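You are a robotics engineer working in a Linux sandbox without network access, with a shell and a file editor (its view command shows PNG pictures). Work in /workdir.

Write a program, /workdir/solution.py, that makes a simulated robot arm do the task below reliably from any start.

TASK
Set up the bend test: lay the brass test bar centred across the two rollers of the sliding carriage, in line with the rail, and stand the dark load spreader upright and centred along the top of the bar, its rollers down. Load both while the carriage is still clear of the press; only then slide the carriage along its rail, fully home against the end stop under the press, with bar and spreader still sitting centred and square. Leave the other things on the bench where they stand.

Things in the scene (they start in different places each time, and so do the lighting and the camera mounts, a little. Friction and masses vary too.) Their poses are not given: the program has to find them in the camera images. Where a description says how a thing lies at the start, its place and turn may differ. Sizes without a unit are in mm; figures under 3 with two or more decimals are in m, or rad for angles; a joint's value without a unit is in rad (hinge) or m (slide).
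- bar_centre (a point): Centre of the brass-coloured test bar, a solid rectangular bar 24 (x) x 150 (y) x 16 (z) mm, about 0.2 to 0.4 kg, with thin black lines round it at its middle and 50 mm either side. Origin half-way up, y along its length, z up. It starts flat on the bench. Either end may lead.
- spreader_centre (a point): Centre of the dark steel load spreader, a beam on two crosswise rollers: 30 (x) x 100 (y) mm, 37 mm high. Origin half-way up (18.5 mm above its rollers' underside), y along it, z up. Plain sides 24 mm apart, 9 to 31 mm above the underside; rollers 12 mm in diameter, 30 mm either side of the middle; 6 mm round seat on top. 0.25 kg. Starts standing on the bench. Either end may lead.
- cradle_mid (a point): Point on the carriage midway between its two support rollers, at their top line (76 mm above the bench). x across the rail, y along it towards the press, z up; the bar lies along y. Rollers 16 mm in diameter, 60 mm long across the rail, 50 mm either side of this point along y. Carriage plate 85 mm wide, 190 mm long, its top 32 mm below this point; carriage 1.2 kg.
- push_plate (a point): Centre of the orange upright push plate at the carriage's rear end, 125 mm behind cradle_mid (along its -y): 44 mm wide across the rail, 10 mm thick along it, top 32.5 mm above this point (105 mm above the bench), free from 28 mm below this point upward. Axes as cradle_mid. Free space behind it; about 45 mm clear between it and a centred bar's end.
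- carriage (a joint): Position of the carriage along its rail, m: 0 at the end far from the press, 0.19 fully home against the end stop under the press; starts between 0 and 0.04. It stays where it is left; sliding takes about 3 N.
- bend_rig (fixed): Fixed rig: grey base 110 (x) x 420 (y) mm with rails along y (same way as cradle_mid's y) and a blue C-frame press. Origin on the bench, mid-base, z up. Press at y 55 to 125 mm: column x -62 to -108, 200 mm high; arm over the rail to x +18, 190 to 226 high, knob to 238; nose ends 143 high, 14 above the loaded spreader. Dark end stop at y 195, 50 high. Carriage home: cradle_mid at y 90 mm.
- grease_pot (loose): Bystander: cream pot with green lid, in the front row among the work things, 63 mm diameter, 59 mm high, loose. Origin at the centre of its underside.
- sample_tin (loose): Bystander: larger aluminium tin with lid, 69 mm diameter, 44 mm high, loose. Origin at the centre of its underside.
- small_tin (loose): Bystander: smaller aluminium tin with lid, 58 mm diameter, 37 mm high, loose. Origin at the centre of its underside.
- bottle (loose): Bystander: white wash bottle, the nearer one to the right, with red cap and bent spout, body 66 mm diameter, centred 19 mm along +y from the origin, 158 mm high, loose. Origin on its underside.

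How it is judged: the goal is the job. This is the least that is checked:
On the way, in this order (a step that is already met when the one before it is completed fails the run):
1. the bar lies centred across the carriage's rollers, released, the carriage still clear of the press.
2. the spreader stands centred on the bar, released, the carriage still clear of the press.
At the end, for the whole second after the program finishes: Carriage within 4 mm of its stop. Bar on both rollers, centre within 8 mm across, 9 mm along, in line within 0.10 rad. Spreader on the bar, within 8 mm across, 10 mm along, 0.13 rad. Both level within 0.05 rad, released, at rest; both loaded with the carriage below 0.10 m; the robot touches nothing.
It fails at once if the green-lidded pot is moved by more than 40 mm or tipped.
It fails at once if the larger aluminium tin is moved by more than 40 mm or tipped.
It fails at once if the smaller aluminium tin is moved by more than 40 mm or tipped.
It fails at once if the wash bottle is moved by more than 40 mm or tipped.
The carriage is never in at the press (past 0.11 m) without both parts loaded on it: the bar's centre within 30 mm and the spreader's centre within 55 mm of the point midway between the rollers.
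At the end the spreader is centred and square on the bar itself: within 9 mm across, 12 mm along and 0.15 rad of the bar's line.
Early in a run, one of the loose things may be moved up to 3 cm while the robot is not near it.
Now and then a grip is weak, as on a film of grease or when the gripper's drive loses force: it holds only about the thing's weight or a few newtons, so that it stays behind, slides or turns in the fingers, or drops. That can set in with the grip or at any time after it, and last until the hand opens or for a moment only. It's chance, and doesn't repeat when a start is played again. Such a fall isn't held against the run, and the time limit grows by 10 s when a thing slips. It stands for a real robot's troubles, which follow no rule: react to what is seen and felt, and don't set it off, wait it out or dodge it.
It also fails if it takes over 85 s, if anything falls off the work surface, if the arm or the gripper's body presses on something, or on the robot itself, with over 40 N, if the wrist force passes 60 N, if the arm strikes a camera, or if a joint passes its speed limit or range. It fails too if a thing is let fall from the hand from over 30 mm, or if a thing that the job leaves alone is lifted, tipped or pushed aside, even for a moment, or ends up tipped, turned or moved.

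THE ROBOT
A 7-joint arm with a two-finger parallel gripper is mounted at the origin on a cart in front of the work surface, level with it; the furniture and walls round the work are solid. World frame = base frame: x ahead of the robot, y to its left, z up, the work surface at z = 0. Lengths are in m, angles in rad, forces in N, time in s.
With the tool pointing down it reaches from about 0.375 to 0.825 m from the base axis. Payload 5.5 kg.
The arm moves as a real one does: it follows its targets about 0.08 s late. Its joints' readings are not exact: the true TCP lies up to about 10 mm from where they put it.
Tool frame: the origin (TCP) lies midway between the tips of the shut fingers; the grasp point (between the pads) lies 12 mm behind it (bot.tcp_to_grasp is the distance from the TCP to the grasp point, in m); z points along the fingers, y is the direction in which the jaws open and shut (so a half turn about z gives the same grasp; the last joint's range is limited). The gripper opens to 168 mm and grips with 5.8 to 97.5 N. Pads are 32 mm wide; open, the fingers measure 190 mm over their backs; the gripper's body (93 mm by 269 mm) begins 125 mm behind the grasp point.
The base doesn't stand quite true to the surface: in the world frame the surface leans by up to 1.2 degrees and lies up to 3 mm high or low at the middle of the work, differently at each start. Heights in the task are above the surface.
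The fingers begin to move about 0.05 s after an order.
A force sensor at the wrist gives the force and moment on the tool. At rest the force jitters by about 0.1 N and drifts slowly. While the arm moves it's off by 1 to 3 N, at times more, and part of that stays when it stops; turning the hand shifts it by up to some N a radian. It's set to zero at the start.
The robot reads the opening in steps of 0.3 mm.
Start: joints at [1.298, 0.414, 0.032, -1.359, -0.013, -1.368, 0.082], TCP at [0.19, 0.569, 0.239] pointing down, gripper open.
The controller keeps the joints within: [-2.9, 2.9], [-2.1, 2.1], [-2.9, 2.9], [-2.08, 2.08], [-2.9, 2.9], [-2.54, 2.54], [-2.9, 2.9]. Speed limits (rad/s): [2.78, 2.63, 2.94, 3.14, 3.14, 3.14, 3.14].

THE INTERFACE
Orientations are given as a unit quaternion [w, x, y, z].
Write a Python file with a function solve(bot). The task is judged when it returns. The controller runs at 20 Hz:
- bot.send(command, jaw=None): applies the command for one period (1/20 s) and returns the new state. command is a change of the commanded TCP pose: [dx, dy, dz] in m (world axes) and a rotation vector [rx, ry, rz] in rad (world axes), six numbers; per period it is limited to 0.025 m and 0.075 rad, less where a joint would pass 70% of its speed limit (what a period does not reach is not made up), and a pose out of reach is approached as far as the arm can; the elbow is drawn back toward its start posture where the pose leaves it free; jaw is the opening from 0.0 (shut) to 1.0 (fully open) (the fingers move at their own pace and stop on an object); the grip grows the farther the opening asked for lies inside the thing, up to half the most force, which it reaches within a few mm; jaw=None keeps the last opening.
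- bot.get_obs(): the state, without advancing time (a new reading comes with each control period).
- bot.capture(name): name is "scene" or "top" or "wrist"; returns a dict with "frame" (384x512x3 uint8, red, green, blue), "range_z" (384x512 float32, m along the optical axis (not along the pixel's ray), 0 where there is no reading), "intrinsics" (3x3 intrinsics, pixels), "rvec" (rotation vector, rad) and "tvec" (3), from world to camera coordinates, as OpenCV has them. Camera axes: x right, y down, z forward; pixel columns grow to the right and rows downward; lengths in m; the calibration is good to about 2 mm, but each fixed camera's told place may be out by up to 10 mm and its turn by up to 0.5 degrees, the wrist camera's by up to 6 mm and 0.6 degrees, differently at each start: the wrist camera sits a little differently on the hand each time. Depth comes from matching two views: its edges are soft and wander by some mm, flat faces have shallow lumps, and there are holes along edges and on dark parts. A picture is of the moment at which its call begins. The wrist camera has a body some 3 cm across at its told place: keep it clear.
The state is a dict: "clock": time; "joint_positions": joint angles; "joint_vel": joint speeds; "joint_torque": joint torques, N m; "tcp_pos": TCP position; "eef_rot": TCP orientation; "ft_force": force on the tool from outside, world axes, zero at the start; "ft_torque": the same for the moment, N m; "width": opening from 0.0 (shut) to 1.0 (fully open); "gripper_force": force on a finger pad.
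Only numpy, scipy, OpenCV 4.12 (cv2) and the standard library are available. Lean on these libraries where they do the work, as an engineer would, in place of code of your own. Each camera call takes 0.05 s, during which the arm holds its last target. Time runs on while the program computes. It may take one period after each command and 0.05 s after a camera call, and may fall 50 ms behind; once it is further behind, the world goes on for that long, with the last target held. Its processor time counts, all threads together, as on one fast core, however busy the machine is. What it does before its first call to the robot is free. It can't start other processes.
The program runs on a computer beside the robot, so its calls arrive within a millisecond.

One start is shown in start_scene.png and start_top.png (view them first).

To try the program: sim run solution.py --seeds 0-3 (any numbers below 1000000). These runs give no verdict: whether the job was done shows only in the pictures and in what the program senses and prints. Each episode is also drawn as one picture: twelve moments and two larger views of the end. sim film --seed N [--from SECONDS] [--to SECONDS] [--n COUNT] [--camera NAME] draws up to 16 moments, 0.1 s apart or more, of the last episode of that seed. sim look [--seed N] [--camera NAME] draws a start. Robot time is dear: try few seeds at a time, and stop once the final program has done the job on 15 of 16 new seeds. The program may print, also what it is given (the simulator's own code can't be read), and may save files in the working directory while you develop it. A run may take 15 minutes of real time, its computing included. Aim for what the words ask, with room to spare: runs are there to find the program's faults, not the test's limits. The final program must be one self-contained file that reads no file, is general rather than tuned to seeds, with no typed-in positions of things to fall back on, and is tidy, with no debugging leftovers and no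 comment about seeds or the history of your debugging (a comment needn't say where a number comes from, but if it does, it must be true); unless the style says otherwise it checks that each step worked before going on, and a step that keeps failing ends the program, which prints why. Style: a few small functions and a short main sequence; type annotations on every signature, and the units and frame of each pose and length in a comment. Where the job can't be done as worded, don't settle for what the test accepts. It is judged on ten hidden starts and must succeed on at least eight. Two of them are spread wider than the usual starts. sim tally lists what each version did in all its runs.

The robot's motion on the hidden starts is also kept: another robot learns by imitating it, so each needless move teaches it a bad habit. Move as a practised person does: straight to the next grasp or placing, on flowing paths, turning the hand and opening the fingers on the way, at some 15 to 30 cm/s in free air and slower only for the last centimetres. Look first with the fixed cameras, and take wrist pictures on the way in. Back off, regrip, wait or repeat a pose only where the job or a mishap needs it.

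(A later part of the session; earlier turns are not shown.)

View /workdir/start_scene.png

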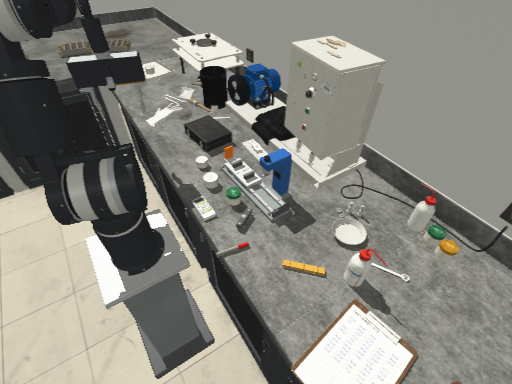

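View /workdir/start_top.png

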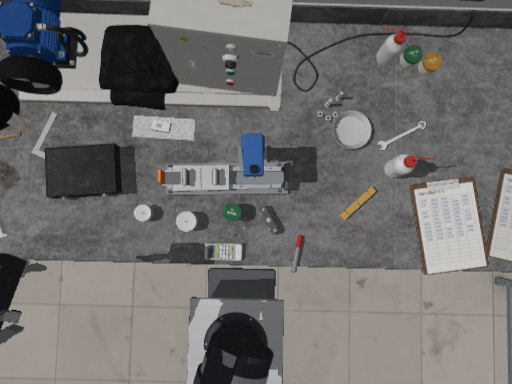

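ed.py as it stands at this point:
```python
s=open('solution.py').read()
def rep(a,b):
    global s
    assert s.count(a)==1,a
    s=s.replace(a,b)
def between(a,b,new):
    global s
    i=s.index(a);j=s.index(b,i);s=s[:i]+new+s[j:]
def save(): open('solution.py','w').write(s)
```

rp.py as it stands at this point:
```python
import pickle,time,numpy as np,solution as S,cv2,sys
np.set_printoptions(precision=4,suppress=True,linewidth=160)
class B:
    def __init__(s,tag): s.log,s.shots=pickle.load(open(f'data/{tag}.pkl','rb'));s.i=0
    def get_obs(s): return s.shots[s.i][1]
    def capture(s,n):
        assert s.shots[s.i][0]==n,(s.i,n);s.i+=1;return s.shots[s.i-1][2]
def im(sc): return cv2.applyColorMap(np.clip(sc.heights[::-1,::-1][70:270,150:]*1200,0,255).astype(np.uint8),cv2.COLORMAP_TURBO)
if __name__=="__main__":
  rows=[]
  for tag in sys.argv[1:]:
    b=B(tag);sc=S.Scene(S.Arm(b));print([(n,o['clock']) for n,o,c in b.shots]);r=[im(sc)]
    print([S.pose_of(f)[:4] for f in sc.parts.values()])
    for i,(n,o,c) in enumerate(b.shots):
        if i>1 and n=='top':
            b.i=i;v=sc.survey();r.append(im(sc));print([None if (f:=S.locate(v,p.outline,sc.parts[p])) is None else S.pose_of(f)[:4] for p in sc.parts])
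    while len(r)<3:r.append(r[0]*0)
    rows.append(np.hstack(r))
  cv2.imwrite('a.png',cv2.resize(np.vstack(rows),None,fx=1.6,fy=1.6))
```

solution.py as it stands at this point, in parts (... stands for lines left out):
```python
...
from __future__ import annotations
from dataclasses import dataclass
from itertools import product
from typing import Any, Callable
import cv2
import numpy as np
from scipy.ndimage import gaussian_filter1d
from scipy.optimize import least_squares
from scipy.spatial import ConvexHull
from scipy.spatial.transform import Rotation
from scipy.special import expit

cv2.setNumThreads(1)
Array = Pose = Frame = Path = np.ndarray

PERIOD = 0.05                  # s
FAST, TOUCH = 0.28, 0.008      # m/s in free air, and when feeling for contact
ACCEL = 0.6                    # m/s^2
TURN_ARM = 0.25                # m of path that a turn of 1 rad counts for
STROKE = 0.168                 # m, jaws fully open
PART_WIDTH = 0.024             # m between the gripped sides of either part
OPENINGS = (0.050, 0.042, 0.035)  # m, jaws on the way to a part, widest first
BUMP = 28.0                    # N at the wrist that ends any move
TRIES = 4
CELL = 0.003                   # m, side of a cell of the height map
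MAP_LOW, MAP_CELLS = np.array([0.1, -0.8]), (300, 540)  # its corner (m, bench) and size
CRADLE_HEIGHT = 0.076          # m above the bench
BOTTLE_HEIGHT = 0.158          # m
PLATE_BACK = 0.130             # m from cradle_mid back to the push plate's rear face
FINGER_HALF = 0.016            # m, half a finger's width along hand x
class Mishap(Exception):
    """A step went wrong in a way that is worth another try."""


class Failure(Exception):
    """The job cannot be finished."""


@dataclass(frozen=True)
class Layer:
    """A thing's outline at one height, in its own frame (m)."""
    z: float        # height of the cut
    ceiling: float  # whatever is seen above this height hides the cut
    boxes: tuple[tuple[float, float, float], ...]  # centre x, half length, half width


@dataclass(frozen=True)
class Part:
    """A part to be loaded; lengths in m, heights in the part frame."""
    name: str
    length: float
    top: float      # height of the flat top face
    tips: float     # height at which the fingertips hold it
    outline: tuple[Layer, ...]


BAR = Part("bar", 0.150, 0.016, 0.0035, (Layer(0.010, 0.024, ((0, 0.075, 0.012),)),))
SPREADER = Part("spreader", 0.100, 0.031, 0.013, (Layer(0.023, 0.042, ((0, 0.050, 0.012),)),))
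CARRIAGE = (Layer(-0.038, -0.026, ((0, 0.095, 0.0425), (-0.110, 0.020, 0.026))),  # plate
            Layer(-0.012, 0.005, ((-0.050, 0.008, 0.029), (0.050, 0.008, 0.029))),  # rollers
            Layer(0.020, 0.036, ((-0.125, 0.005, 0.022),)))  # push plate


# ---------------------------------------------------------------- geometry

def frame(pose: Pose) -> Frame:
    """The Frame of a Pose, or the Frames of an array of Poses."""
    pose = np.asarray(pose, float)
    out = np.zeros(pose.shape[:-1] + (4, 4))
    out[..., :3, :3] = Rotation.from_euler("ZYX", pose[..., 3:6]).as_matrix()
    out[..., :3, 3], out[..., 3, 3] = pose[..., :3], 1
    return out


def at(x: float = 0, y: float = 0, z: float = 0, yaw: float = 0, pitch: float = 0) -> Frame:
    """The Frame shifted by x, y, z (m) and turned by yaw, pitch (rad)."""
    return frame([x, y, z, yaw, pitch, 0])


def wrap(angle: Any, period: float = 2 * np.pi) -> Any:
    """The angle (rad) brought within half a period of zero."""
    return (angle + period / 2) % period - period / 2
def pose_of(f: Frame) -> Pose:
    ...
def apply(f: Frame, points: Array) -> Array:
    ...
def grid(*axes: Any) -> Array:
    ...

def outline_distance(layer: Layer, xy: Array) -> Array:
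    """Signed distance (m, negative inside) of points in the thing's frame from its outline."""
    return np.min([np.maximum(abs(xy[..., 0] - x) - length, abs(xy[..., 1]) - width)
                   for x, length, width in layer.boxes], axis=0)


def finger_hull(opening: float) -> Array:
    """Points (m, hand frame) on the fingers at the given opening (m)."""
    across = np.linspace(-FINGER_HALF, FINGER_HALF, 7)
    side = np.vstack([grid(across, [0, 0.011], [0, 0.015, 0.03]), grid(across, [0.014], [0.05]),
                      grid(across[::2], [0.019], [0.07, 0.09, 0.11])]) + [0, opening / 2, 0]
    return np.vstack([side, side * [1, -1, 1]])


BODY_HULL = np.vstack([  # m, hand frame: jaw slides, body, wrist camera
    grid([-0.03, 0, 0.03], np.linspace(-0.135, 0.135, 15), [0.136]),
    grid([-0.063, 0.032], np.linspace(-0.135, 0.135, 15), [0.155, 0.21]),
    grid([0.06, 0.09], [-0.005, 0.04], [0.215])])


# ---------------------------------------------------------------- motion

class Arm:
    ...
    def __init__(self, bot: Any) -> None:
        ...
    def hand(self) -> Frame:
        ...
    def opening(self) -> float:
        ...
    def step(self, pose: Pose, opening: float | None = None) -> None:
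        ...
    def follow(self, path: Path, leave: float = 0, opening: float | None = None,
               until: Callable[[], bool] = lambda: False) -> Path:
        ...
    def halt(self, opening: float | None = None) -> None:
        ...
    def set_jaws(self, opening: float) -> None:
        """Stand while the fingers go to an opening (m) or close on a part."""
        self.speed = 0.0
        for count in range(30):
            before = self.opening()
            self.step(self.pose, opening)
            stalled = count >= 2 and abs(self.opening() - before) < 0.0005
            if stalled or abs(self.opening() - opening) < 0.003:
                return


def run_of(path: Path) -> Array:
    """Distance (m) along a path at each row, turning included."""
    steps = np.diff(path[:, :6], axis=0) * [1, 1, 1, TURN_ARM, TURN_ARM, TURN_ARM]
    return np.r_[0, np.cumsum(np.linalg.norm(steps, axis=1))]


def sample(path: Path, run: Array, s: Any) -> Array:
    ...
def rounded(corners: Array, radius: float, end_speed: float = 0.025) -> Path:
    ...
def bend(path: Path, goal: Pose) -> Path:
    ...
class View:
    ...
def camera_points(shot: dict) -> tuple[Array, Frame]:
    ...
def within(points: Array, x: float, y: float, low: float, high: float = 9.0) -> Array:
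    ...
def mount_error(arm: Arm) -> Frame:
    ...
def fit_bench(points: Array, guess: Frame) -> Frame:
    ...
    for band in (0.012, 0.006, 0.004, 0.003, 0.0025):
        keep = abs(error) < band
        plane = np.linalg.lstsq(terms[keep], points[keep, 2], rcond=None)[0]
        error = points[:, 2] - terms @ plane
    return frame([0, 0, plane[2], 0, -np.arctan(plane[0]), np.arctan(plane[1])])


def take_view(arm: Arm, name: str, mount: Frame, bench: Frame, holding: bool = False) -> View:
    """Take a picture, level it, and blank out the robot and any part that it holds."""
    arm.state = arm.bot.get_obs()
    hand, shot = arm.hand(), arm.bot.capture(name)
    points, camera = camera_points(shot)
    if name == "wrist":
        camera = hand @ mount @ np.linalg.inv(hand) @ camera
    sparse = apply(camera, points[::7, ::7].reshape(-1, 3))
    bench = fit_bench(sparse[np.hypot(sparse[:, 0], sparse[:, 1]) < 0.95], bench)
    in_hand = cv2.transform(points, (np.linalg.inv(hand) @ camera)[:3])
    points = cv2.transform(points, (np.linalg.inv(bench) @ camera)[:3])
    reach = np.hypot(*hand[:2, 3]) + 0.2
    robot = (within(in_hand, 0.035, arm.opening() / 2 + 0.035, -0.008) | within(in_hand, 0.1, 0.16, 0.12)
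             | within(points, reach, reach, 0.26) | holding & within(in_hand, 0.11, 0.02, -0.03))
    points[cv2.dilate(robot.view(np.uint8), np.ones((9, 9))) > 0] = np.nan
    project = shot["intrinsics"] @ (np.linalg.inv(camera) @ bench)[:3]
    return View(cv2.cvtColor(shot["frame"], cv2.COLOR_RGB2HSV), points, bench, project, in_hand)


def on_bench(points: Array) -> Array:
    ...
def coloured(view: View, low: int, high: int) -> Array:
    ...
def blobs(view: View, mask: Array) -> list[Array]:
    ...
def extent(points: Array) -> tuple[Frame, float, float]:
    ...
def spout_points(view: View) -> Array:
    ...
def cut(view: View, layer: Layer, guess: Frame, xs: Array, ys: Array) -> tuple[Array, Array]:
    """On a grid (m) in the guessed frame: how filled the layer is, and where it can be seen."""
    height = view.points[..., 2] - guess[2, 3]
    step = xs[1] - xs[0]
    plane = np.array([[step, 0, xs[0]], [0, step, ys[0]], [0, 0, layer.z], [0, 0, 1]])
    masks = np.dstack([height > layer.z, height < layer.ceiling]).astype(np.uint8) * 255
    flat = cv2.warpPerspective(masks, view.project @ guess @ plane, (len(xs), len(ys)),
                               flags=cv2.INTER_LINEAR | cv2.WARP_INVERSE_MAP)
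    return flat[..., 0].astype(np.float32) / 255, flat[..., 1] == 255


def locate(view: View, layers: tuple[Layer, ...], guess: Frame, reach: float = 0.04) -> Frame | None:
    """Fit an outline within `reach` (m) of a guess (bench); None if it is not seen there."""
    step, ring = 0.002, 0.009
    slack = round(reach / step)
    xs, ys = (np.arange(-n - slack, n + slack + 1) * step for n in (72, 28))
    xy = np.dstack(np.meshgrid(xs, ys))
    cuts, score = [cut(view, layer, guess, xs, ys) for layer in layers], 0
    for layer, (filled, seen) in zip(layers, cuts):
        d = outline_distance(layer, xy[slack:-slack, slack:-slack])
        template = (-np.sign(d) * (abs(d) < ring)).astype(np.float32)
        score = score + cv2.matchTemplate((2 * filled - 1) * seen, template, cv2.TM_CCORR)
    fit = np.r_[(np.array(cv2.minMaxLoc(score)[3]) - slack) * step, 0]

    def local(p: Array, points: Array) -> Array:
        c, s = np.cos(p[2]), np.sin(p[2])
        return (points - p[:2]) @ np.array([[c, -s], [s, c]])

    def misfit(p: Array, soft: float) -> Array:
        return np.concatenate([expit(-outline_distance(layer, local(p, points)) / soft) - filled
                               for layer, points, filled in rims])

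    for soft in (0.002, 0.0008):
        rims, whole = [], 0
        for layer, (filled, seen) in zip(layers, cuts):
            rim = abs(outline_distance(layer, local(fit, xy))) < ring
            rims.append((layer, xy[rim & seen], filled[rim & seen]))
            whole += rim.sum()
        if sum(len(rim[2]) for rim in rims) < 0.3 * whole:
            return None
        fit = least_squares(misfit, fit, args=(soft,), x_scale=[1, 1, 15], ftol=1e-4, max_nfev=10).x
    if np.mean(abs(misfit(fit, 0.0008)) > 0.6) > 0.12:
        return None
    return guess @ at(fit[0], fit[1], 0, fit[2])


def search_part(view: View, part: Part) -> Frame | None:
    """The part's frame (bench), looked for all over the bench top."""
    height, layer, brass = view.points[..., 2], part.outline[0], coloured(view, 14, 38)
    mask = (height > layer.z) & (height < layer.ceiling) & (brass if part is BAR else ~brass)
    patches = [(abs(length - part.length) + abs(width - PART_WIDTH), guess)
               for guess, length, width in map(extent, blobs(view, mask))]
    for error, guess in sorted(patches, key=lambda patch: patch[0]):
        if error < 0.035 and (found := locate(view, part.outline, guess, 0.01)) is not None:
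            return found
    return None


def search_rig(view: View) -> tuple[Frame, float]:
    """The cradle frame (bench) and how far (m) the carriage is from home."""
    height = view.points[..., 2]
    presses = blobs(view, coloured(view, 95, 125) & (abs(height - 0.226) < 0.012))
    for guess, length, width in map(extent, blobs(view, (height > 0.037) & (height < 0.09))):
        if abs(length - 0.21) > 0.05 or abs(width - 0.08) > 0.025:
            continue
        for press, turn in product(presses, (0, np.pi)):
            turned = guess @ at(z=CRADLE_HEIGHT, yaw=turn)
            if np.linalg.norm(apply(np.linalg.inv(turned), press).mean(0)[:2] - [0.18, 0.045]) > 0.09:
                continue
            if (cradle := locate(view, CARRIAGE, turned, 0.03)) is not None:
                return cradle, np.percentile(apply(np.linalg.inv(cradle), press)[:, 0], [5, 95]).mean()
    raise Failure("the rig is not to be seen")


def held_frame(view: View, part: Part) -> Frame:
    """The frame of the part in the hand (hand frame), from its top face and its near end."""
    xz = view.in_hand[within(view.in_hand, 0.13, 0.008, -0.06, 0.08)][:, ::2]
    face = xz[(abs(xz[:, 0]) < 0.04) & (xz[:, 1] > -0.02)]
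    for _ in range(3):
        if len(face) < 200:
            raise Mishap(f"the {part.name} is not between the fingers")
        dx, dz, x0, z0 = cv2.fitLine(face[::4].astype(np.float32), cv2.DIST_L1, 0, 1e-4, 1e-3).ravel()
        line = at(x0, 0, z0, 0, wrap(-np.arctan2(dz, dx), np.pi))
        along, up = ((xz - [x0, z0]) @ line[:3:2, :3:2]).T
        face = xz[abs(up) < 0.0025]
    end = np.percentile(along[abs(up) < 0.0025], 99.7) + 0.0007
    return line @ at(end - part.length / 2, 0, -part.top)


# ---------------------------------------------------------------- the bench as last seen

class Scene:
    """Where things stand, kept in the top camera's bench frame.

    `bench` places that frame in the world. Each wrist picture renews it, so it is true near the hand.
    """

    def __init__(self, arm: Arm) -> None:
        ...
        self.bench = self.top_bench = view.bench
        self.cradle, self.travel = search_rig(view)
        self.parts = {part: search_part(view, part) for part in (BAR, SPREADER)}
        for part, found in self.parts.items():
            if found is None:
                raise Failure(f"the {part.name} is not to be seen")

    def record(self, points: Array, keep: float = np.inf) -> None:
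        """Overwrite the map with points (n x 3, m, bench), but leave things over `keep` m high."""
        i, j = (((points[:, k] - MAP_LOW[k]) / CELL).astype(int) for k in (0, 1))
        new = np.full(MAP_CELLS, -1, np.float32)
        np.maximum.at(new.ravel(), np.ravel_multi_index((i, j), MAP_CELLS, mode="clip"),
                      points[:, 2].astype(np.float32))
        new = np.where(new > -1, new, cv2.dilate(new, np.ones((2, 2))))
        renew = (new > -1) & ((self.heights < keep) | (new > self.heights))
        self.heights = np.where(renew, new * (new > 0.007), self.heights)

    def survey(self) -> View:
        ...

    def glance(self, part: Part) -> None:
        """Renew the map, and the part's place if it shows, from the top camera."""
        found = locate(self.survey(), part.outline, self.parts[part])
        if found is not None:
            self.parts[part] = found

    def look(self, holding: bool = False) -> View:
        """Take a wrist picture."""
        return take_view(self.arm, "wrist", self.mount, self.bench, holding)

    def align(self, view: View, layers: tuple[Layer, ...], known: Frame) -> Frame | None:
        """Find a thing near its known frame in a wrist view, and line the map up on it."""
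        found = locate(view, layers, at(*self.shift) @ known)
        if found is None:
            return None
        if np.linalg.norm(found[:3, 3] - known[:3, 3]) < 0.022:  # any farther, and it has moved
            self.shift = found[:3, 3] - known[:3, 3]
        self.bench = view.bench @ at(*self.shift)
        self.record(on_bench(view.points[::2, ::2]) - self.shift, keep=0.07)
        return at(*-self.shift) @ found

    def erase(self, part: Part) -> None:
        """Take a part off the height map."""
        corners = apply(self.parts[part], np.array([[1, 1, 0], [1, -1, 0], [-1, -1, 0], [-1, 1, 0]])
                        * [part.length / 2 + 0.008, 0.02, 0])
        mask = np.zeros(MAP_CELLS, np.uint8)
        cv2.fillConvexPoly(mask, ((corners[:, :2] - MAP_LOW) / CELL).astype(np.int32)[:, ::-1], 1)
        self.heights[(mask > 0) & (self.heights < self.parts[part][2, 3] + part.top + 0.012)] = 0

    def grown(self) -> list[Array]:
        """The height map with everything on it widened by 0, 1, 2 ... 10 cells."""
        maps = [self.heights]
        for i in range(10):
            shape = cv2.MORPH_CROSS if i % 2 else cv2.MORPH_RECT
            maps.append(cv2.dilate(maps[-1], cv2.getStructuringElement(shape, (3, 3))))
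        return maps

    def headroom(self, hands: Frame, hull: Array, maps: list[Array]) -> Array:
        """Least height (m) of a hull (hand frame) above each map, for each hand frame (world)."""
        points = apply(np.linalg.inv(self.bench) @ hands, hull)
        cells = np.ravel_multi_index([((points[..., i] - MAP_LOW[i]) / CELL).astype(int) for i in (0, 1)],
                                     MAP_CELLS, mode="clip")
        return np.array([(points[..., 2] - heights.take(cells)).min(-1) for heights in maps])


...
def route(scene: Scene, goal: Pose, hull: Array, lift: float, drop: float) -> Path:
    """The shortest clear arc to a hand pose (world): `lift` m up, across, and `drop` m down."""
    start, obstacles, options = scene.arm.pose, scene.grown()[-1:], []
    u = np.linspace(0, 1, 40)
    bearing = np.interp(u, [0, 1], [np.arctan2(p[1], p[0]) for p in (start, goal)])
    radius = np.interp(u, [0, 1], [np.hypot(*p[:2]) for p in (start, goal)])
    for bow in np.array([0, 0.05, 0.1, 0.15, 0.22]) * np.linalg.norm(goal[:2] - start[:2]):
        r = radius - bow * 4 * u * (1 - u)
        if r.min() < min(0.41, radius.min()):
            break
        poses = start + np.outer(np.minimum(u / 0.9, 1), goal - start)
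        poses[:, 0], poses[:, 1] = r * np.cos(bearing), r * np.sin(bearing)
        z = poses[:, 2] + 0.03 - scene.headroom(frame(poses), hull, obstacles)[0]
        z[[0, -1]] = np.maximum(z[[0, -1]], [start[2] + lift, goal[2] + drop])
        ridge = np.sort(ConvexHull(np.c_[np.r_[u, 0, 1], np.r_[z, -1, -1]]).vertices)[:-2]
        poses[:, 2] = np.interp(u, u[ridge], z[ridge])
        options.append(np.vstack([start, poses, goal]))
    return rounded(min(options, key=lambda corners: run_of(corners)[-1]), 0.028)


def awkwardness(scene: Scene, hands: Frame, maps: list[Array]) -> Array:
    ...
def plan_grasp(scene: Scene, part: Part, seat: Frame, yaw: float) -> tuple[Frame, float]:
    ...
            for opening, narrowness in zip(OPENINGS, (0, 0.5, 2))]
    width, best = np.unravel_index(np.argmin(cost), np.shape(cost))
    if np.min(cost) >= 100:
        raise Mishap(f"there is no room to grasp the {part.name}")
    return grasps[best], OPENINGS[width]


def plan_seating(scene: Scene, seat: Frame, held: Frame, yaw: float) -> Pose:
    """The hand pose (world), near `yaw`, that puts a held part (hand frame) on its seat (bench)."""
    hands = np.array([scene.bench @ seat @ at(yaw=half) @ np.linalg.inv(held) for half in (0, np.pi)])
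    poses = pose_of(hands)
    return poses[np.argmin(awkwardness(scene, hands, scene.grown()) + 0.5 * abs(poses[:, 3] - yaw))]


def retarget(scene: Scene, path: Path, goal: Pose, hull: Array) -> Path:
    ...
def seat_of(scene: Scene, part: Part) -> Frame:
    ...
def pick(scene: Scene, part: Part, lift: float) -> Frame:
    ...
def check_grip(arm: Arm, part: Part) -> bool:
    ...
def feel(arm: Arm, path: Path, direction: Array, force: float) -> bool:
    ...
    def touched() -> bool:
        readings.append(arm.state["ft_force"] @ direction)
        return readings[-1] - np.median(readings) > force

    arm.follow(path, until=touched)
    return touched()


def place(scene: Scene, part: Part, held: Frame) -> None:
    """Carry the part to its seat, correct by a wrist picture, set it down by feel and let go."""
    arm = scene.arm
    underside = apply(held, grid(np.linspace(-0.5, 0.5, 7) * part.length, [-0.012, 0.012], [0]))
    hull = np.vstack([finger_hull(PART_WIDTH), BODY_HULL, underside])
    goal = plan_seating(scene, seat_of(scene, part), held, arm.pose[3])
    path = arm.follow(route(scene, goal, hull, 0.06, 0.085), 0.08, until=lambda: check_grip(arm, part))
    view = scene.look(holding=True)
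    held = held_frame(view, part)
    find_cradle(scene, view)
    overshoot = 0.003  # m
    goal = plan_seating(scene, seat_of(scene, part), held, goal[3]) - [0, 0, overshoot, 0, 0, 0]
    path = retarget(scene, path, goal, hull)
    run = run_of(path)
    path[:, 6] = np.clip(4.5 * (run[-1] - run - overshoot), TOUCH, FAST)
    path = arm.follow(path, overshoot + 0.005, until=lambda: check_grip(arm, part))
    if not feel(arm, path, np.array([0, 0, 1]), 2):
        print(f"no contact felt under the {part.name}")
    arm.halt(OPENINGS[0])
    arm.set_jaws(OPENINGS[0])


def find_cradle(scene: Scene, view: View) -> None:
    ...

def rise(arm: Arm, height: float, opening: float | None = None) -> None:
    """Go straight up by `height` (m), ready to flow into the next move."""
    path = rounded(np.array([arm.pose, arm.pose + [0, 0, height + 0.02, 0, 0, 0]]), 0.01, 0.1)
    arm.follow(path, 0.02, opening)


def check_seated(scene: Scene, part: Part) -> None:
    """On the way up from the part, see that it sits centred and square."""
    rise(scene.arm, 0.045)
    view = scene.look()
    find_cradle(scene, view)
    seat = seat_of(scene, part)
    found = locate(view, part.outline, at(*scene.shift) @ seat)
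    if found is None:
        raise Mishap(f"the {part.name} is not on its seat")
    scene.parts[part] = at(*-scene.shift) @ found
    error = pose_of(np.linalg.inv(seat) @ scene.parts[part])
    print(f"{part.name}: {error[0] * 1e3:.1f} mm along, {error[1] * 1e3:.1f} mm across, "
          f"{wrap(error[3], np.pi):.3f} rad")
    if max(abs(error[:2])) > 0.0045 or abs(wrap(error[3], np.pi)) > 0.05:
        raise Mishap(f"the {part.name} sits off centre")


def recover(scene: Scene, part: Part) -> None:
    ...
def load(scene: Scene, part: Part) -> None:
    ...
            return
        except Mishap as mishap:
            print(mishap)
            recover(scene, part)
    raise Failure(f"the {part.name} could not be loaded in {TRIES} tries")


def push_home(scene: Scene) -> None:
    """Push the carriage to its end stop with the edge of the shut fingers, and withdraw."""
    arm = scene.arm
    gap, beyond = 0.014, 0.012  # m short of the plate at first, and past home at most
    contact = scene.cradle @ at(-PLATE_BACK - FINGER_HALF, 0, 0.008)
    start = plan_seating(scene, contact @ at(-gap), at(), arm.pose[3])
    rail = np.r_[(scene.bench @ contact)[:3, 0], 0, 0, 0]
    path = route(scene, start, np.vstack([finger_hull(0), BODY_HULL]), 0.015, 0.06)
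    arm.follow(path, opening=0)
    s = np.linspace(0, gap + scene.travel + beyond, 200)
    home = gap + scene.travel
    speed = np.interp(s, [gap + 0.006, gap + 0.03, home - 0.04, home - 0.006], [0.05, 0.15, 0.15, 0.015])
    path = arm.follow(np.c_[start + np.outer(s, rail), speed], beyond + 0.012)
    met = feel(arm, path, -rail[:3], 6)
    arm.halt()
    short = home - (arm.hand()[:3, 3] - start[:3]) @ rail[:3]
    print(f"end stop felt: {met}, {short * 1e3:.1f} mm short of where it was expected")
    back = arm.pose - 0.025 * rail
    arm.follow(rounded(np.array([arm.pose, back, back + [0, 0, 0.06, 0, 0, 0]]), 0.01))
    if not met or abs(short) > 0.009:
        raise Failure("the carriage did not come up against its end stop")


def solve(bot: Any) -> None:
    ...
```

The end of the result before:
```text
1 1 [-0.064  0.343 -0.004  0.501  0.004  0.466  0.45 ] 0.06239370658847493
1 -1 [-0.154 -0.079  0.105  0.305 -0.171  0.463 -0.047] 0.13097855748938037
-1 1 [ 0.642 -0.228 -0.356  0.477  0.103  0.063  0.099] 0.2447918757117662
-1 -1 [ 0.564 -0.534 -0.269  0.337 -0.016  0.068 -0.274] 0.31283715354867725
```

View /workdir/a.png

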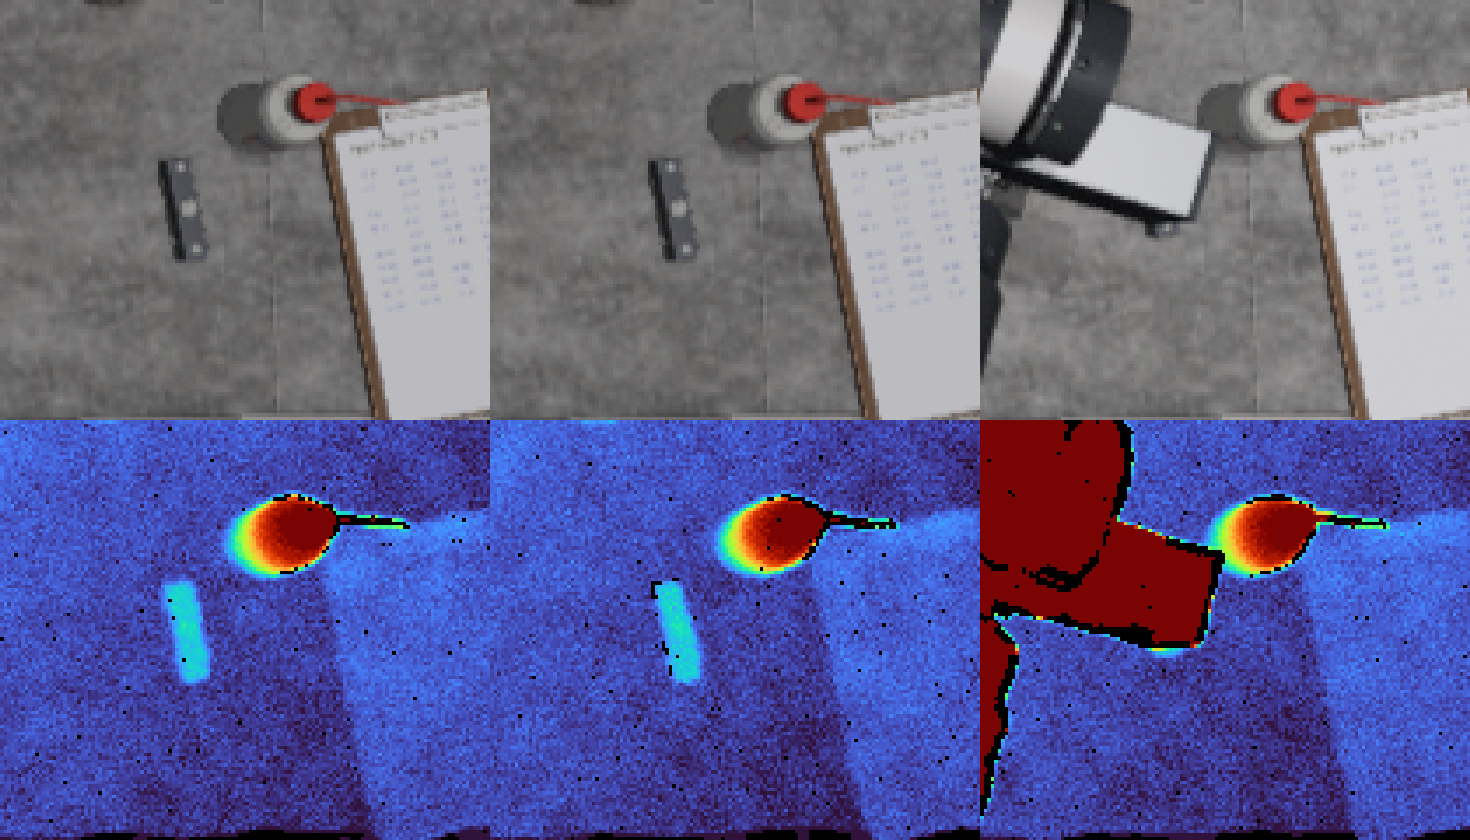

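```bash
cd /workdir; python3 - <<'E'
from ed import *
rep("TURN_ARM = 0.25                # m of path that a turn of 1 rad counts for","PATH_SCALE = np.array([1, 1, 1, 0.25, 0.55, 0.55])  # m of path per m or rad of each Pose entry")
rep("* [1, 1, 1, TURN_ARM, TURN_ARM, TURN_ARM]","* PATH_SCALE")
rep("BUMP = 28.0 ","WRIST = np.array([[0, 0, 0.45]])  # m, hand frame: the centre of the arm's wrist\nBUMP = 28.0 ")
between('@dataclass(frozen=True)\nclass Layer','# ---------------------------------------------------------------- geometry','''@dataclass(frozen=True)
class Layer:
    """The outline of a face of a thing as seen from above, in the thing's own frame (m)."""
    z: float  # height of the face
    boxes: tuple[tuple[float, float, float], ...]  # centre x, half length, half width


@dataclass(frozen=True)
class Part:
    """A part to be loaded; lengths in m, in the part frame."""
    name: str
    length: float
    top: float   # height of the flat top face
    tips: float  # height at which the fingertips hold it
    solids: tuple[tuple[float, ...], ...]  # boxes: centre x, y, z, half sizes x, y, z

    @property
    def outline(self) -> tuple[Layer, ...]:
        return (Layer(self.top, ((0, self.length / 2, PART_WIDTH / 2),)),)


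BAR = Part("bar", 0.150, 0.016, 0.0035, ((0, 0, 0.008, 0.075, 0.012, 0.008),))
SPREADER = Part("spreader", 0.100, 0.031, 0.013, (
    (0, 0, 0.020, 0.050, 0.012, 0.011), (0, 0, 0.033, 0.006, 0.006, 0.003),  # beam, seat
    (-0.030, 0, 0.006, 0.005, 0.014, 0.005), (0.030, 0, 0.006, 0.005, 0.014, 0.005)))  # rollers
CARRIAGE = (Layer(-0.032, ((0, 0.095, 0.0425), (-0.110, 0.020, 0.026))),  # plate
            Layer(-0.006, ((-0.050, 0.008, 0.029), (0.050, 0.008, 0.029))),  # rollers
            Layer(0.029, ((-0.125, 0.005, 0.022),)))  # push plate


''')
rep('''def finger_hull''','''def solid_distance(part: Part, points: Array) -> Array:
    """Signed distance (m, negative inside) of points (n x 3, part frame) from the part's surface."""
    solids = np.array(part.solids)[:, None]
    return (abs(points - solids[..., :3]) - solids[..., 3:]).max(-1).min(0)


def finger_hull''')
rep('''    grid([-0.03, 0, 0.03], np.linspace(-0.135, 0.135, 15), [0.136]),
    grid([-0.063, 0.032], np.linspace(-0.135, 0.135, 15), [0.155, 0.21]),''','''    grid([-0.03, 0, 0.03], np.linspace(-0.135, 0.135, 23), [0.136]),
    grid([-0.063, 0.032], np.linspace(-0.135, 0.135, 23), [0.155, 0.21]),''')
rep('''            if stalled or abs(self.opening() - opening) < 0.003:
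                return
''','''            if stalled or abs(self.opening() - opening) < 0.003:
                break
        if np.linalg.norm(self.hand()[:3, 3] - self.pose[:3]) > 0.005:  # a command was cut short
            self.pose = pose_of(self.hand())
''')
rep("np.dstack([height > layer.z, height < layer.ceiling])","np.dstack([height > -0.007, height < 0.011])")
rep("height = view.points[..., 2] - guess[2, 3]\n","height = view.points[..., 2] - (guess[2, 3] + layer.z)\n")
between('''    for soft in (0.002, 0.0008):''','''def search_part''','''    for soft in (0.002, 0.0008):
        masks = [seen & (abs(outline_distance(layer, local(fit, xy))) < ring)
                 for layer, (_, seen) in zip(layers, cuts)]
        rims = [(layer, xy[mask], filled[mask]) for layer, (filled, _), mask in zip(layers, cuts, masks)]
        if sum(mask.sum() for mask in masks) < 200:
            return None
        result = least_squares(misfit, fit, args=(soft,), x_scale=[1, 1, 15], ftol=1e-4, max_nfev=10)
        fit = result.x
    ends, sides = (result.jac[:, :2] ** 2).sum(0) * 6 * soft * step ** 2  # m of edge seen
    if ends < 0.015 or sides < 0.07 or np.mean(abs(result.fun) > 0.6) > 0.12:
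        return None
    return guess @ at(fit[0], fit[1], 0, fit[2])


def fit_solid(points: Array, part: Part) -> tuple[float, Frame]:
    """The misfit (m) and the frame of the part, lying any way up, that best explain a patch."""
    points = points[::len(points) // 400 + 1]
    dx, dy, dz, *centre = cv2.fitLine(points, cv2.DIST_L2, 0, 1e-4, 1e-3).ravel()
    axis = at(*centre, np.arctan2(dy, dx), -np.arcsin(dz))
    middle = at(z=-part.solids[0][2])
    fits = []
    for roll in np.arange(2 if part is BAR else 4) * np.pi / 2:
        result = least_squares(
            lambda p: solid_distance(part, apply(np.linalg.inv(axis @ frame(p) @ middle), points)),
            [0, 0, -0.01, 0, 0, roll], x_scale=[1, 1, 1, 20, 20, 80], loss="soft_l1", f_scale=0.001,
            ftol=1e-3, max_nfev=15)
        fits.append((np.mean(abs(result.fun)), axis @ frame(result.x) @ middle))
    return min(fits, key=lambda fit: fit[0])


''')
rep('''    height, layer, brass = view.points[..., 2], part.outline[0], coloured(view, 14, 38)
    mask = (height > layer.z) & (height < layer.ceiling) & (brass if part is BAR else ~brass)
''','''    brass = coloured(view, *BRASS)
    mask = (abs(view.points[..., 2] - part.top) < 0.01) & (brass if part is BAR else ~brass)
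''')
rep("TRIES = 4\n","TRIES = 4\nBRASS, BLUE = (14, 38), (95, 125)  # OpenCV hues\n")
rep("coloured(view, 95, 125)","coloured(view, *BLUE)")
rep('''    end = np.percentile(along[abs(up) < 0.0025], 99.7) + 0.0007
''','''    along = np.sort(along[abs(up) < 0.0025])
    along = np.r_[along[along > np.median(along)], np.inf]
    end = along[np.argmax(np.diff(along) > (0.006 if part is BAR else 0.022))]  # past the seat
''')
between('class Scene:','    def record(','''class Scene:
    """Where things stand, kept in the top camera's bench frame.

    `bench` places that frame in the world. Wrist pictures renew it, so it is true near the hand.
    """

    def __init__(self, arm: Arm) -> None:
        self.arm, self.mount = arm, mount_error(arm)
        self.shift = np.zeros(3)  # m, from the top camera's bench frame to the wrist camera's
        self.heights = self.bare = np.zeros(MAP_CELLS, np.float32)  # m above the bench
        self.top_bench = at()
        view = self.survey()
        self.bench = self.top_bench = view.bench
        self.cradle, self.travel = search_rig(view)
        self.parts = {part: search_part(view, part) for part in (BAR, SPREADER)}
        for part, found in self.parts.items():
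            if found is None:
                raise Failure(f"the {part.name} is not to be seen")
            self.erase(part)
        self.bare = self.heights  # the map without the two parts
        self.record(on_bench(view.points))

''')
rep('''        i, j = (((points[:, k] - MAP_LOW[k]) / CELL).astype(int) for k in (0, 1))
        new = np.full(MAP_CELLS, -1, np.float32)
        np.maximum.at(new.ravel(), np.ravel_multi_index((i, j), MAP_CELLS, mode="clip"),
                      points[:, 2].astype(np.float32))
''','''        new = np.full(MAP_CELLS, -1, np.float32)
        np.maximum.at(new.ravel(), cells_of(points), points[:, 2].astype(np.float32))
''')
rep("        self.record(on_bench(view.points))\n","        self.record(on_bench(view.points), keep=0)\n")
rep('''class Scene:''','''def cells_of(points: Array) -> Array:
    """Flat indices into the height map for points (m, bench)."""
    return np.ravel_multi_index([((points[..., i] - MAP_LOW[i]) / CELL).astype(int) for i in (0, 1)],
                                MAP_CELLS, mode="clip")


class Scene:''')
rep('''        cells = np.ravel_multi_index([((points[..., i] - MAP_LOW[i]) / CELL).astype(int) for i in (0, 1)],
                                     MAP_CELLS, mode="clip")
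''','''        cells = cells_of(points)
''')
between('    def align(','    def grown(','''    def adopt(self, view: View) -> None:
        """Place the bench frame by a wrist view, and renew the low things on the map from it."""
        self.bench = view.bench @ at(*self.shift)
        self.record(on_bench(view.points[::2, ::2]) - self.shift, keep=0.07)

    def find_cradle(self, view: View) -> None:
        """Line the map up on the carriage as a wrist view shows it."""
        found = locate(view, CARRIAGE, at(*self.shift) @ self.cradle)
        if found is None:
            raise Mishap("the carriage is not where it was")
        self.shift = found[:3, 3] - self.cradle[:3, 3]
        self.cradle = at(*-self.shift) @ found
        self.adopt(view)

    def find_level(self, view: View, part: Part, near: Frame) -> None:
        """Find a part that lies level close to a frame (bench) in a wrist view."""
        found = locate(view, part.outline, at(*self.shift) @ near)
        if found is None:
            raise Mishap(f"the {part.name} is not where it should be")
        self.parts[part] = at(*-self.shift) @ found

    def find_fallen(self, view: View, part: Part, shift: Array) -> bool:
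        """Look all over a view, offset from the map by `shift` (m), for a part in any attitude."""
        points = np.nan_to_num(view.points - shift)
        brass = cv2.dilate(coloured(view, *BRASS).view(np.uint8), np.ones((3, 3))) > 0
        rise = points[..., 2] - cv2.dilate(self.bare, np.ones((5, 5))).take(cells_of(points))
        mask = brass & (points[..., 2] > 0.008) if part is BAR else ~brass & (rise > 0.01)
        mask = cv2.morphologyEx(mask.view(np.uint8), cv2.MORPH_OPEN, np.ones((3, 3))) > 0
        patches = [(patch, *extent(patch)[1:]) for patch in blobs(view, mask & (points[..., 2] < 0.17))]
        fits = [fit_solid(patch, part) for patch, length, width in patches
                if 0.6 < length / part.length < 1.2 and 0.012 < width < 0.045]
        misfit, found = min(fits, key=lambda fit: fit[0], default=(np.inf, None))
        if misfit > 0.003:
            return False
        if part is BAR and found[2, 2] < 0:  # the bar has no wrong side up
            found = found @ frame([0, 0, BAR.top, 0, 0, np.pi])
        self.parts[part] = at(*-shift) @ found
        return True

    def erase(self, part: Part) -> None:
        """Take a part off the height map."""
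        box = grid([-1, 1], [-1, 1], [0, 1]) * [part.length / 2 + 0.008, 0.02, part.top + 0.008]
        corners = apply(self.parts[part], box)
        cells = np.array(np.unravel_index(cells_of(corners), MAP_CELLS), np.int32)[::-1].T
        mask = cv2.fillConvexPoly(np.zeros(MAP_CELLS, np.uint8), cv2.convexHull(cells.copy()), 1)
        covered = (mask > 0) & (self.heights < corners[:, 2].max() + 0.004)
        self.heights = np.where(covered, self.bare, self.heights)

''')
between('''    for bow in np.array(''','''def plan_seating''','''    for bow in np.array([0, 0.06, 0.13, 0.22, -0.07, -0.15]) * np.linalg.norm(goal[:2] - start[:2]):
        r = radius - bow * 4 * u * (1 - u)
        poses = start + np.outer(np.minimum(u / 0.9, 1), goal - start)
        poses[:, 0], poses[:, 1] = r * np.cos(bearing), r * np.sin(bearing)
        hands = frame(poses)
        z = poses[:, 2] + 0.03 - scene.headroom(hands, hull, obstacles)[0]
        z[[0, -1]] = np.maximum(z[[0, -1]], [start[2] + lift, goal[2] + drop])
        ridge = np.sort(ConvexHull(np.c_[np.r_[u, 0, 1], np.r_[z, -1, -1]]).vertices)[:-2]
        poses[:, 2] = np.interp(u, u[ridge], z[ridge])
        corners = np.vstack([start, poses, goal])
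        options.append((run_of(corners)[-1] + 30 * max(overreach(hands).max() + 0.02, 0), corners))
    return rounded(min(options, key=lambda option: option[0])[1], 0.028)


def overreach(hands: Frame) -> Array:
    """How far (m) the arm's wrist is outside the ring it can reach, for each hand frame (world)."""
    return abs(np.linalg.norm(apply(hands, WRIST)[:, 0, :2], axis=1) - 0.6) - 0.22


def awkwardness(scene: Scene, hands: Frame, maps: list[Array]) -> Array:
    """A cost for each hand frame (world) from the body's lack of room and the arm's limits."""
    wrists = apply(hands, WRIST)[:, 0]
    twist = abs(wrap(pose_of(hands)[:, 3] - np.arctan2(wrists[:, 1], wrists[:, 0])))
    room = scene.headroom(hands, BODY_HULL, [maps[i] for i in (1, 3, 5, 7)])
    return (60 * (twist > 2.6) + np.clip(2000 * overreach(hands), 0, 100)
            + np.array([100, 20, 4, 1.5]) @ (room < np.c_[[0.004, 0.008, 0.012, 0.015]]))


def plan_grasp(scene: Scene, part: Part, seat: Frame, before: Frame | None) -> tuple[Frame, float]:
    """The hand's frame on the part (part frame) and the opening (m) to come in with.

    Central and upright if there is room for that, both where the part lies and on its seat
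    (bench); otherwise shifted along the part or leaning. A grasp chosen `before` is favoured.
    """
    scene.erase(part)
    maps = scene.grown()
    along, turn, lean = grid(np.array([0, 1, -1, 2, -2, 3, -3]) * part.length / 14, [0, np.pi],
                             [0, 0.15, -0.15, 0.3, -0.3, 0.45, -0.45]).T
    tips = part.tips + FINGER_HALF * abs(np.sin(lean))
    grasps = frame(np.c_[along, 0 * along, tips, turn, lean, 0 * along])
    hands = scene.bench @ scene.parts[part] @ grasps
    yaws, tilt = pose_of(hands)[:, 3], np.arccos(np.clip((scene.parts[part] @ grasps)[:, 2, 2], -1, 1))
    seated = [scene.bench @ seat @ at(yaw=half) @ grasps for half in (0, np.pi)]
    cost = awkwardness(scene, hands, maps) + 60 * abs(along) + 2 * abs(lean) + 3 * tilt
    cost += np.min([awkwardness(scene, s, maps) + 0.5 * abs(pose_of(s)[:, 3] - yaws) for s in seated], 0)
    if before is None:
        cost += 0.5 * abs(yaws - scene.arm.pose[3])
    else:
        cost += 12 * Rotation.from_matrix(before[:3, :3].T @ hands[:, :3, :3]).magnitude()
    cost = [cost + narrowness + np.array([100, 10, 3, 0.6])
            @ (scene.headroom(hands, finger_hull(opening), maps[:4]) < 0.001)
            for opening, narrowness in zip(OPENINGS, (0, 0.5, 2))]
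    width, best = np.unravel_index(np.argmin(cost), np.shape(cost))
    if np.min(cost) >= 100:
        raise Mishap(f"there is no room to grasp the {part.name}")
    return grasps[best], OPENINGS[width]


''')
rep("A grasp chosen `before` is favoured.","Once under way, the hand frame (world)\n    aimed at `before` is favoured.")
between('def pick(','def feel(','''def sight(scene: Scene, part: Part, fallen: bool) -> None:
    """Renew the part's place, and the map around it, from a wrist picture."""
    view, known = scene.look(), scene.parts[part]
    if not fallen:
        scene.find_level(view, part, known)
        offset = scene.parts[part][:3, 3] - known[:3, 3]
        if np.linalg.norm(offset) < 0.016:  # the two cameras disagree; any more, and it has moved
            scene.shift, scene.parts[part] = scene.shift + offset, at(*-offset) @ scene.parts[part]
    elif not scene.find_fallen(view, part, scene.shift):
        raise Mishap(f"the {part.name} is not where it should be")
    scene.adopt(view)
    if scene.parts[part][2, 2] < 0.75:
        raise Failure(f"the {part.name} has toppled over")


def pick(scene: Scene, part: Part, fallen: bool) -> Frame:
    """Go to the part, looking on the way in, and grip it. Returns its frame in the hand."""
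    arm = scene.arm

    def aim(path: Path | None) -> tuple[Path, Frame, float]:
        before = None if path is None else frame(path[-1, :6])
        grasp, opening = plan_grasp(scene, part, seat_of(scene, part), before)
        goal = pose_of(scene.bench @ scene.parts[part] @ grasp)
        hull = np.vstack([finger_hull(opening), BODY_HULL])
        if path is None:
            return route(scene, goal, hull, 0.2 * arm.speed, 0.12), grasp, opening
        return retarget(scene, path, goal, hull), grasp, opening

    path, grasp, opening = aim(None)
    if run_of(path)[-1] > 0.75 and not fallen:
        path = arm.follow(path, 0.55, opening)
        scene.glance(part)
        path, grasp, opening = aim(path)
    path = arm.follow(path, 0.125, opening)
    sight(scene, part, fallen)
    path, grasp, opening = aim(path)
    arm.follow(path, 0, opening)
    arm.set_jaws(0)
    check_grip(arm, part)
    if arm.state["gripper_force"] < 15:
        raise Mishap(f"the grip on the {part.name} is weak")
    return np.linalg.inv(grasp)


def holding(arm: Arm) -> bool:
    """Whether the jaws are a part's width apart."""
    return abs(arm.opening() - PART_WIDTH) < 0.004


def check_grip(arm: Arm, part: Part) -> None:
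    """Raise a Mishap if the part has left the fingers."""
    if not holding(arm):
        raise Mishap(f"the {part.name} is not in the grip")


def check_hold(view: View, part: Part, before: Frame, slide: float, turn: float) -> Frame:
    """The part's frame in the hand; a Mishap if it has sunk by `slide` (m) or turned by `turn`."""
    held = held_frame(view, part)
    moved = np.linalg.inv(before) @ held
    if moved[2, 3] < -slide or moved[2, 2] < np.cos(turn):
        raise Mishap(f"the {part.name} is slipping in the fingers")
    return held


''')
between('def place(','def rise(','''def set_down(arm: Arm, path: Path, doubt: float) -> None:
    """Follow a path down, feeling for contact over its last `doubt` (m), and let go."""
    run = run_of(path)
    path[:, 6] = np.clip(4.5 * (run[-1] - run - doubt + 0.003), TOUCH, FAST)
    path = arm.follow(path, doubt, until=lambda: not holding(arm))
    if holding(arm):
        feel(arm, path, np.array([0, 0, 1]), 2)
    arm.halt(OPENINGS[0])
    arm.set_jaws(OPENINGS[0])


def place(scene: Scene, part: Part, held: Frame) -> None:
    """Carry the part to its seat, correct by a wrist picture, and set it down."""
    arm = scene.arm
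    underside = apply(held, grid(np.linspace(-0.5, 0.5, 7) * part.length, [-0.012, 0.012], [0]))
    hull = np.vstack([finger_hull(PART_WIDTH), BODY_HULL, underside])
    goal = plan_seating(scene, seat_of(scene, part), held, arm.pose[3])
    path = route(scene, goal, hull, 0.06, 0.085)
    for leave, slide, turn in ((run_of(path)[-1] - 0.035, 0.005, 0.1), (0.08, 0.02, 0.3)):
        path = arm.follow(path, leave, until=lambda: not holding(arm))
        check_grip(arm, part)
        view = scene.look(holding=True)
        held = check_hold(view, part, held, slide, turn)
    scene.find_cradle(view)
    goal = plan_seating(scene, seat_of(scene, part), held, goal[3]) - [0, 0, 0.003, 0, 0, 0]
    set_down(arm, retarget(scene, path, goal, hull), 0.008)


''')
between('def check_seated(','def push_home(','''def is_seated(scene: Scene, part: Part) -> bool:
    """On the way up from the part, see whether it sits centred and square."""
    rise(scene.arm, 0.045)
    view = scene.look()
    scene.find_cradle(view)
    seat = seat_of(scene, part)
    scene.find_level(view, part, seat)
    along, across, _, yaw = pose_of(np.linalg.inv(seat) @ scene.parts[part])[:4]
    yaw = wrap(yaw, np.pi)
    print(f"{part.name} is off by {along * 1e3:.1f} mm along, {across * 1e3:.1f} mm across, {yaw:.3f} rad")
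    return max(abs(along), abs(across)) < 0.0045 and abs(yaw) < 0.05


def recover(scene: Scene, part: Part, grip: Pose) -> None:
    """Put a part that is still held back where it was gripped (world), rise, and find it again."""
    arm = scene.arm
    arm.speed = 0.0
    above = np.linalg.norm(arm.pose[:2] - grip[:2]) < 0.01
    hull = np.vstack([finger_hull(OPENINGS[0]), BODY_HULL])
    if holding(arm) and np.linalg.norm(arm.pose[:3] - grip[:3]) > 0.006:
        set_down(arm, rounded(np.array([arm.pose, grip]), 0.01) if above
                 else route(scene, grip, hull - [0, 0, 0.04], 0.02, 0.06), 0.012)
    arm.set_jaws(OPENINGS[1])
    for height, opening in ((0.14, OPENINGS[0]), (0.3, 0.1)):  # m, of the TCP and of the jaws
        rise(arm, max(height - arm.pose[2], 0.03), opening)
        if scene.find_fallen(scene.look(), part, scene.shift):
            return
    if scene.find_fallen(scene.survey(), part, np.zeros(3)):
        return
    raise Failure(f"the {part.name} is lost")


def load(scene: Scene, part: Part) -> None:
    """Put a part on its seat, trying again after a mishap."""
    fallen = False
    for _ in range(TRIES):
        grip = None
        try:
            held = pick(scene, part, fallen)
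            grip, fallen = scene.arm.pose, False
            place(scene, part, held)
            if is_seated(scene, part):
                return
        except Mishap as mishap:
            print(mishap)
            recover(scene, part, scene.arm.pose if grip is None else grip)
            fallen = True
    raise Failure(f"the {part.name} could not be loaded in {TRIES} tries")


''')
rep("def look(self, holding: bool","def look(self, loaded: bool")
rep("self.bench, holding)","self.bench, loaded)")
rep("bench: Frame, holding: bool","bench: Frame, loaded: bool")
rep("| holding & within","| loaded & within")
rep("look(holding=True)","look(loaded=True)")
rep("        rise = points[..., 2]","        proud = points[..., 2]")
rep("(rise > 0.01)","(proud > 0.01)")
save()
E
cat > rp2.py <<'E'
from rp import *
def p(f): return None if f is None else (np.r_[f[:3,3]*1e3,S.Rotation.from_matrix(f[:3,:3]).as_euler('ZYX')]).round(3)
for tag in('r215788362','r215792747'):
    b=B(tag);sc=S.Scene(S.Arm(b));b.i=3;t=time.time();S.sight(sc,S.BAR,False);print(time.time()-t,sc.shift)
    t=time.time();v=sc.look(True);print(p(S.held_frame(v,S.BAR)));sc.find_cradle(v);print(time.time()-t,p(sc.cradle),sc.shift)
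    v=sc.look();sc.find_cradle(v);print(p(sc.cradle),sc.shift);t=time.time();print(sc.find_fallen(v,S.BAR,sc.shift),p(sc.parts[S.BAR]),time.time()-t)
b=B('r215811695');sc=S.Scene(S.Arm(b))
for i,part in((3,S.BAR),(7,S.SPREADER)):
    b.i=i;v=sc.look();sc.find_level(v,part,sc.parts[part]);print(p(sc.parts[part]));print(sc.find_fallen(v,part,sc.shift),p(sc.parts[part]))
    b.i=1;print(sc.find_fallen(sc.survey(),part,sc.shift),p(sc.parts[part]))
b.i=9;v=sc.look();sc.find_cradle(v);print(p(sc.cradle));print(sc.find_fallen(v,part,sc.shift),p(sc.parts[part]))
E
OMP_NUM_THREADS=1 python3 rp2.py
```

```text
0.04094743728637695 [0. 0. 0.]
[ 1.458  0.    -1.768  0.    -0.001  0.   ]
0.08158493041992188 [604.995 174.964  76.     -1.616   0.      0.   ] [-0.0047  0.0003  0.    ]
[604.995 174.964  76.     -1.623   0.      0.   ] [-0.0044  0.0004  0.    ]
True [443.681 160.236  -0.171   1.328  -0.     -0.005] 0.05878043174743652
0.045615434646606445 [0. 0. 0.]
[ 2.804  0.    -9.293  0.     0.293  0.   ]
0.08547163009643555 [604.632   0.993  76.     -1.58    0.      0.   ] [-0.0031  0.0047  0.    ]
[604.632   0.993  76.     -1.59    0.      0.   ] [-0.0018  0.0048  0.    ]
False [ 378.717 -377.375    0.       0.88     0.       0.   ] 0.0182340145111084
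[ 454.669 -393.58     0.      -2.472    0.       0.   ]
True [ 453.541 -394.912    0.032    0.671    0.002    0.006]
True [ 480.276 -406.741   -0.415    0.698    0.025    0.147]
[348.542 405.982   0.      0.957   0.      0.   ]
True [348.041 405.234  -0.066   0.965  -0.001  -0.02 ]
True [356.713 398.25   -0.137   0.998   0.     -0.268]
[573.236  86.895  76.     -1.535   0.      0.   ]
True [573.204  86.311  92.071   1.611  -0.001  -0.   ]
```

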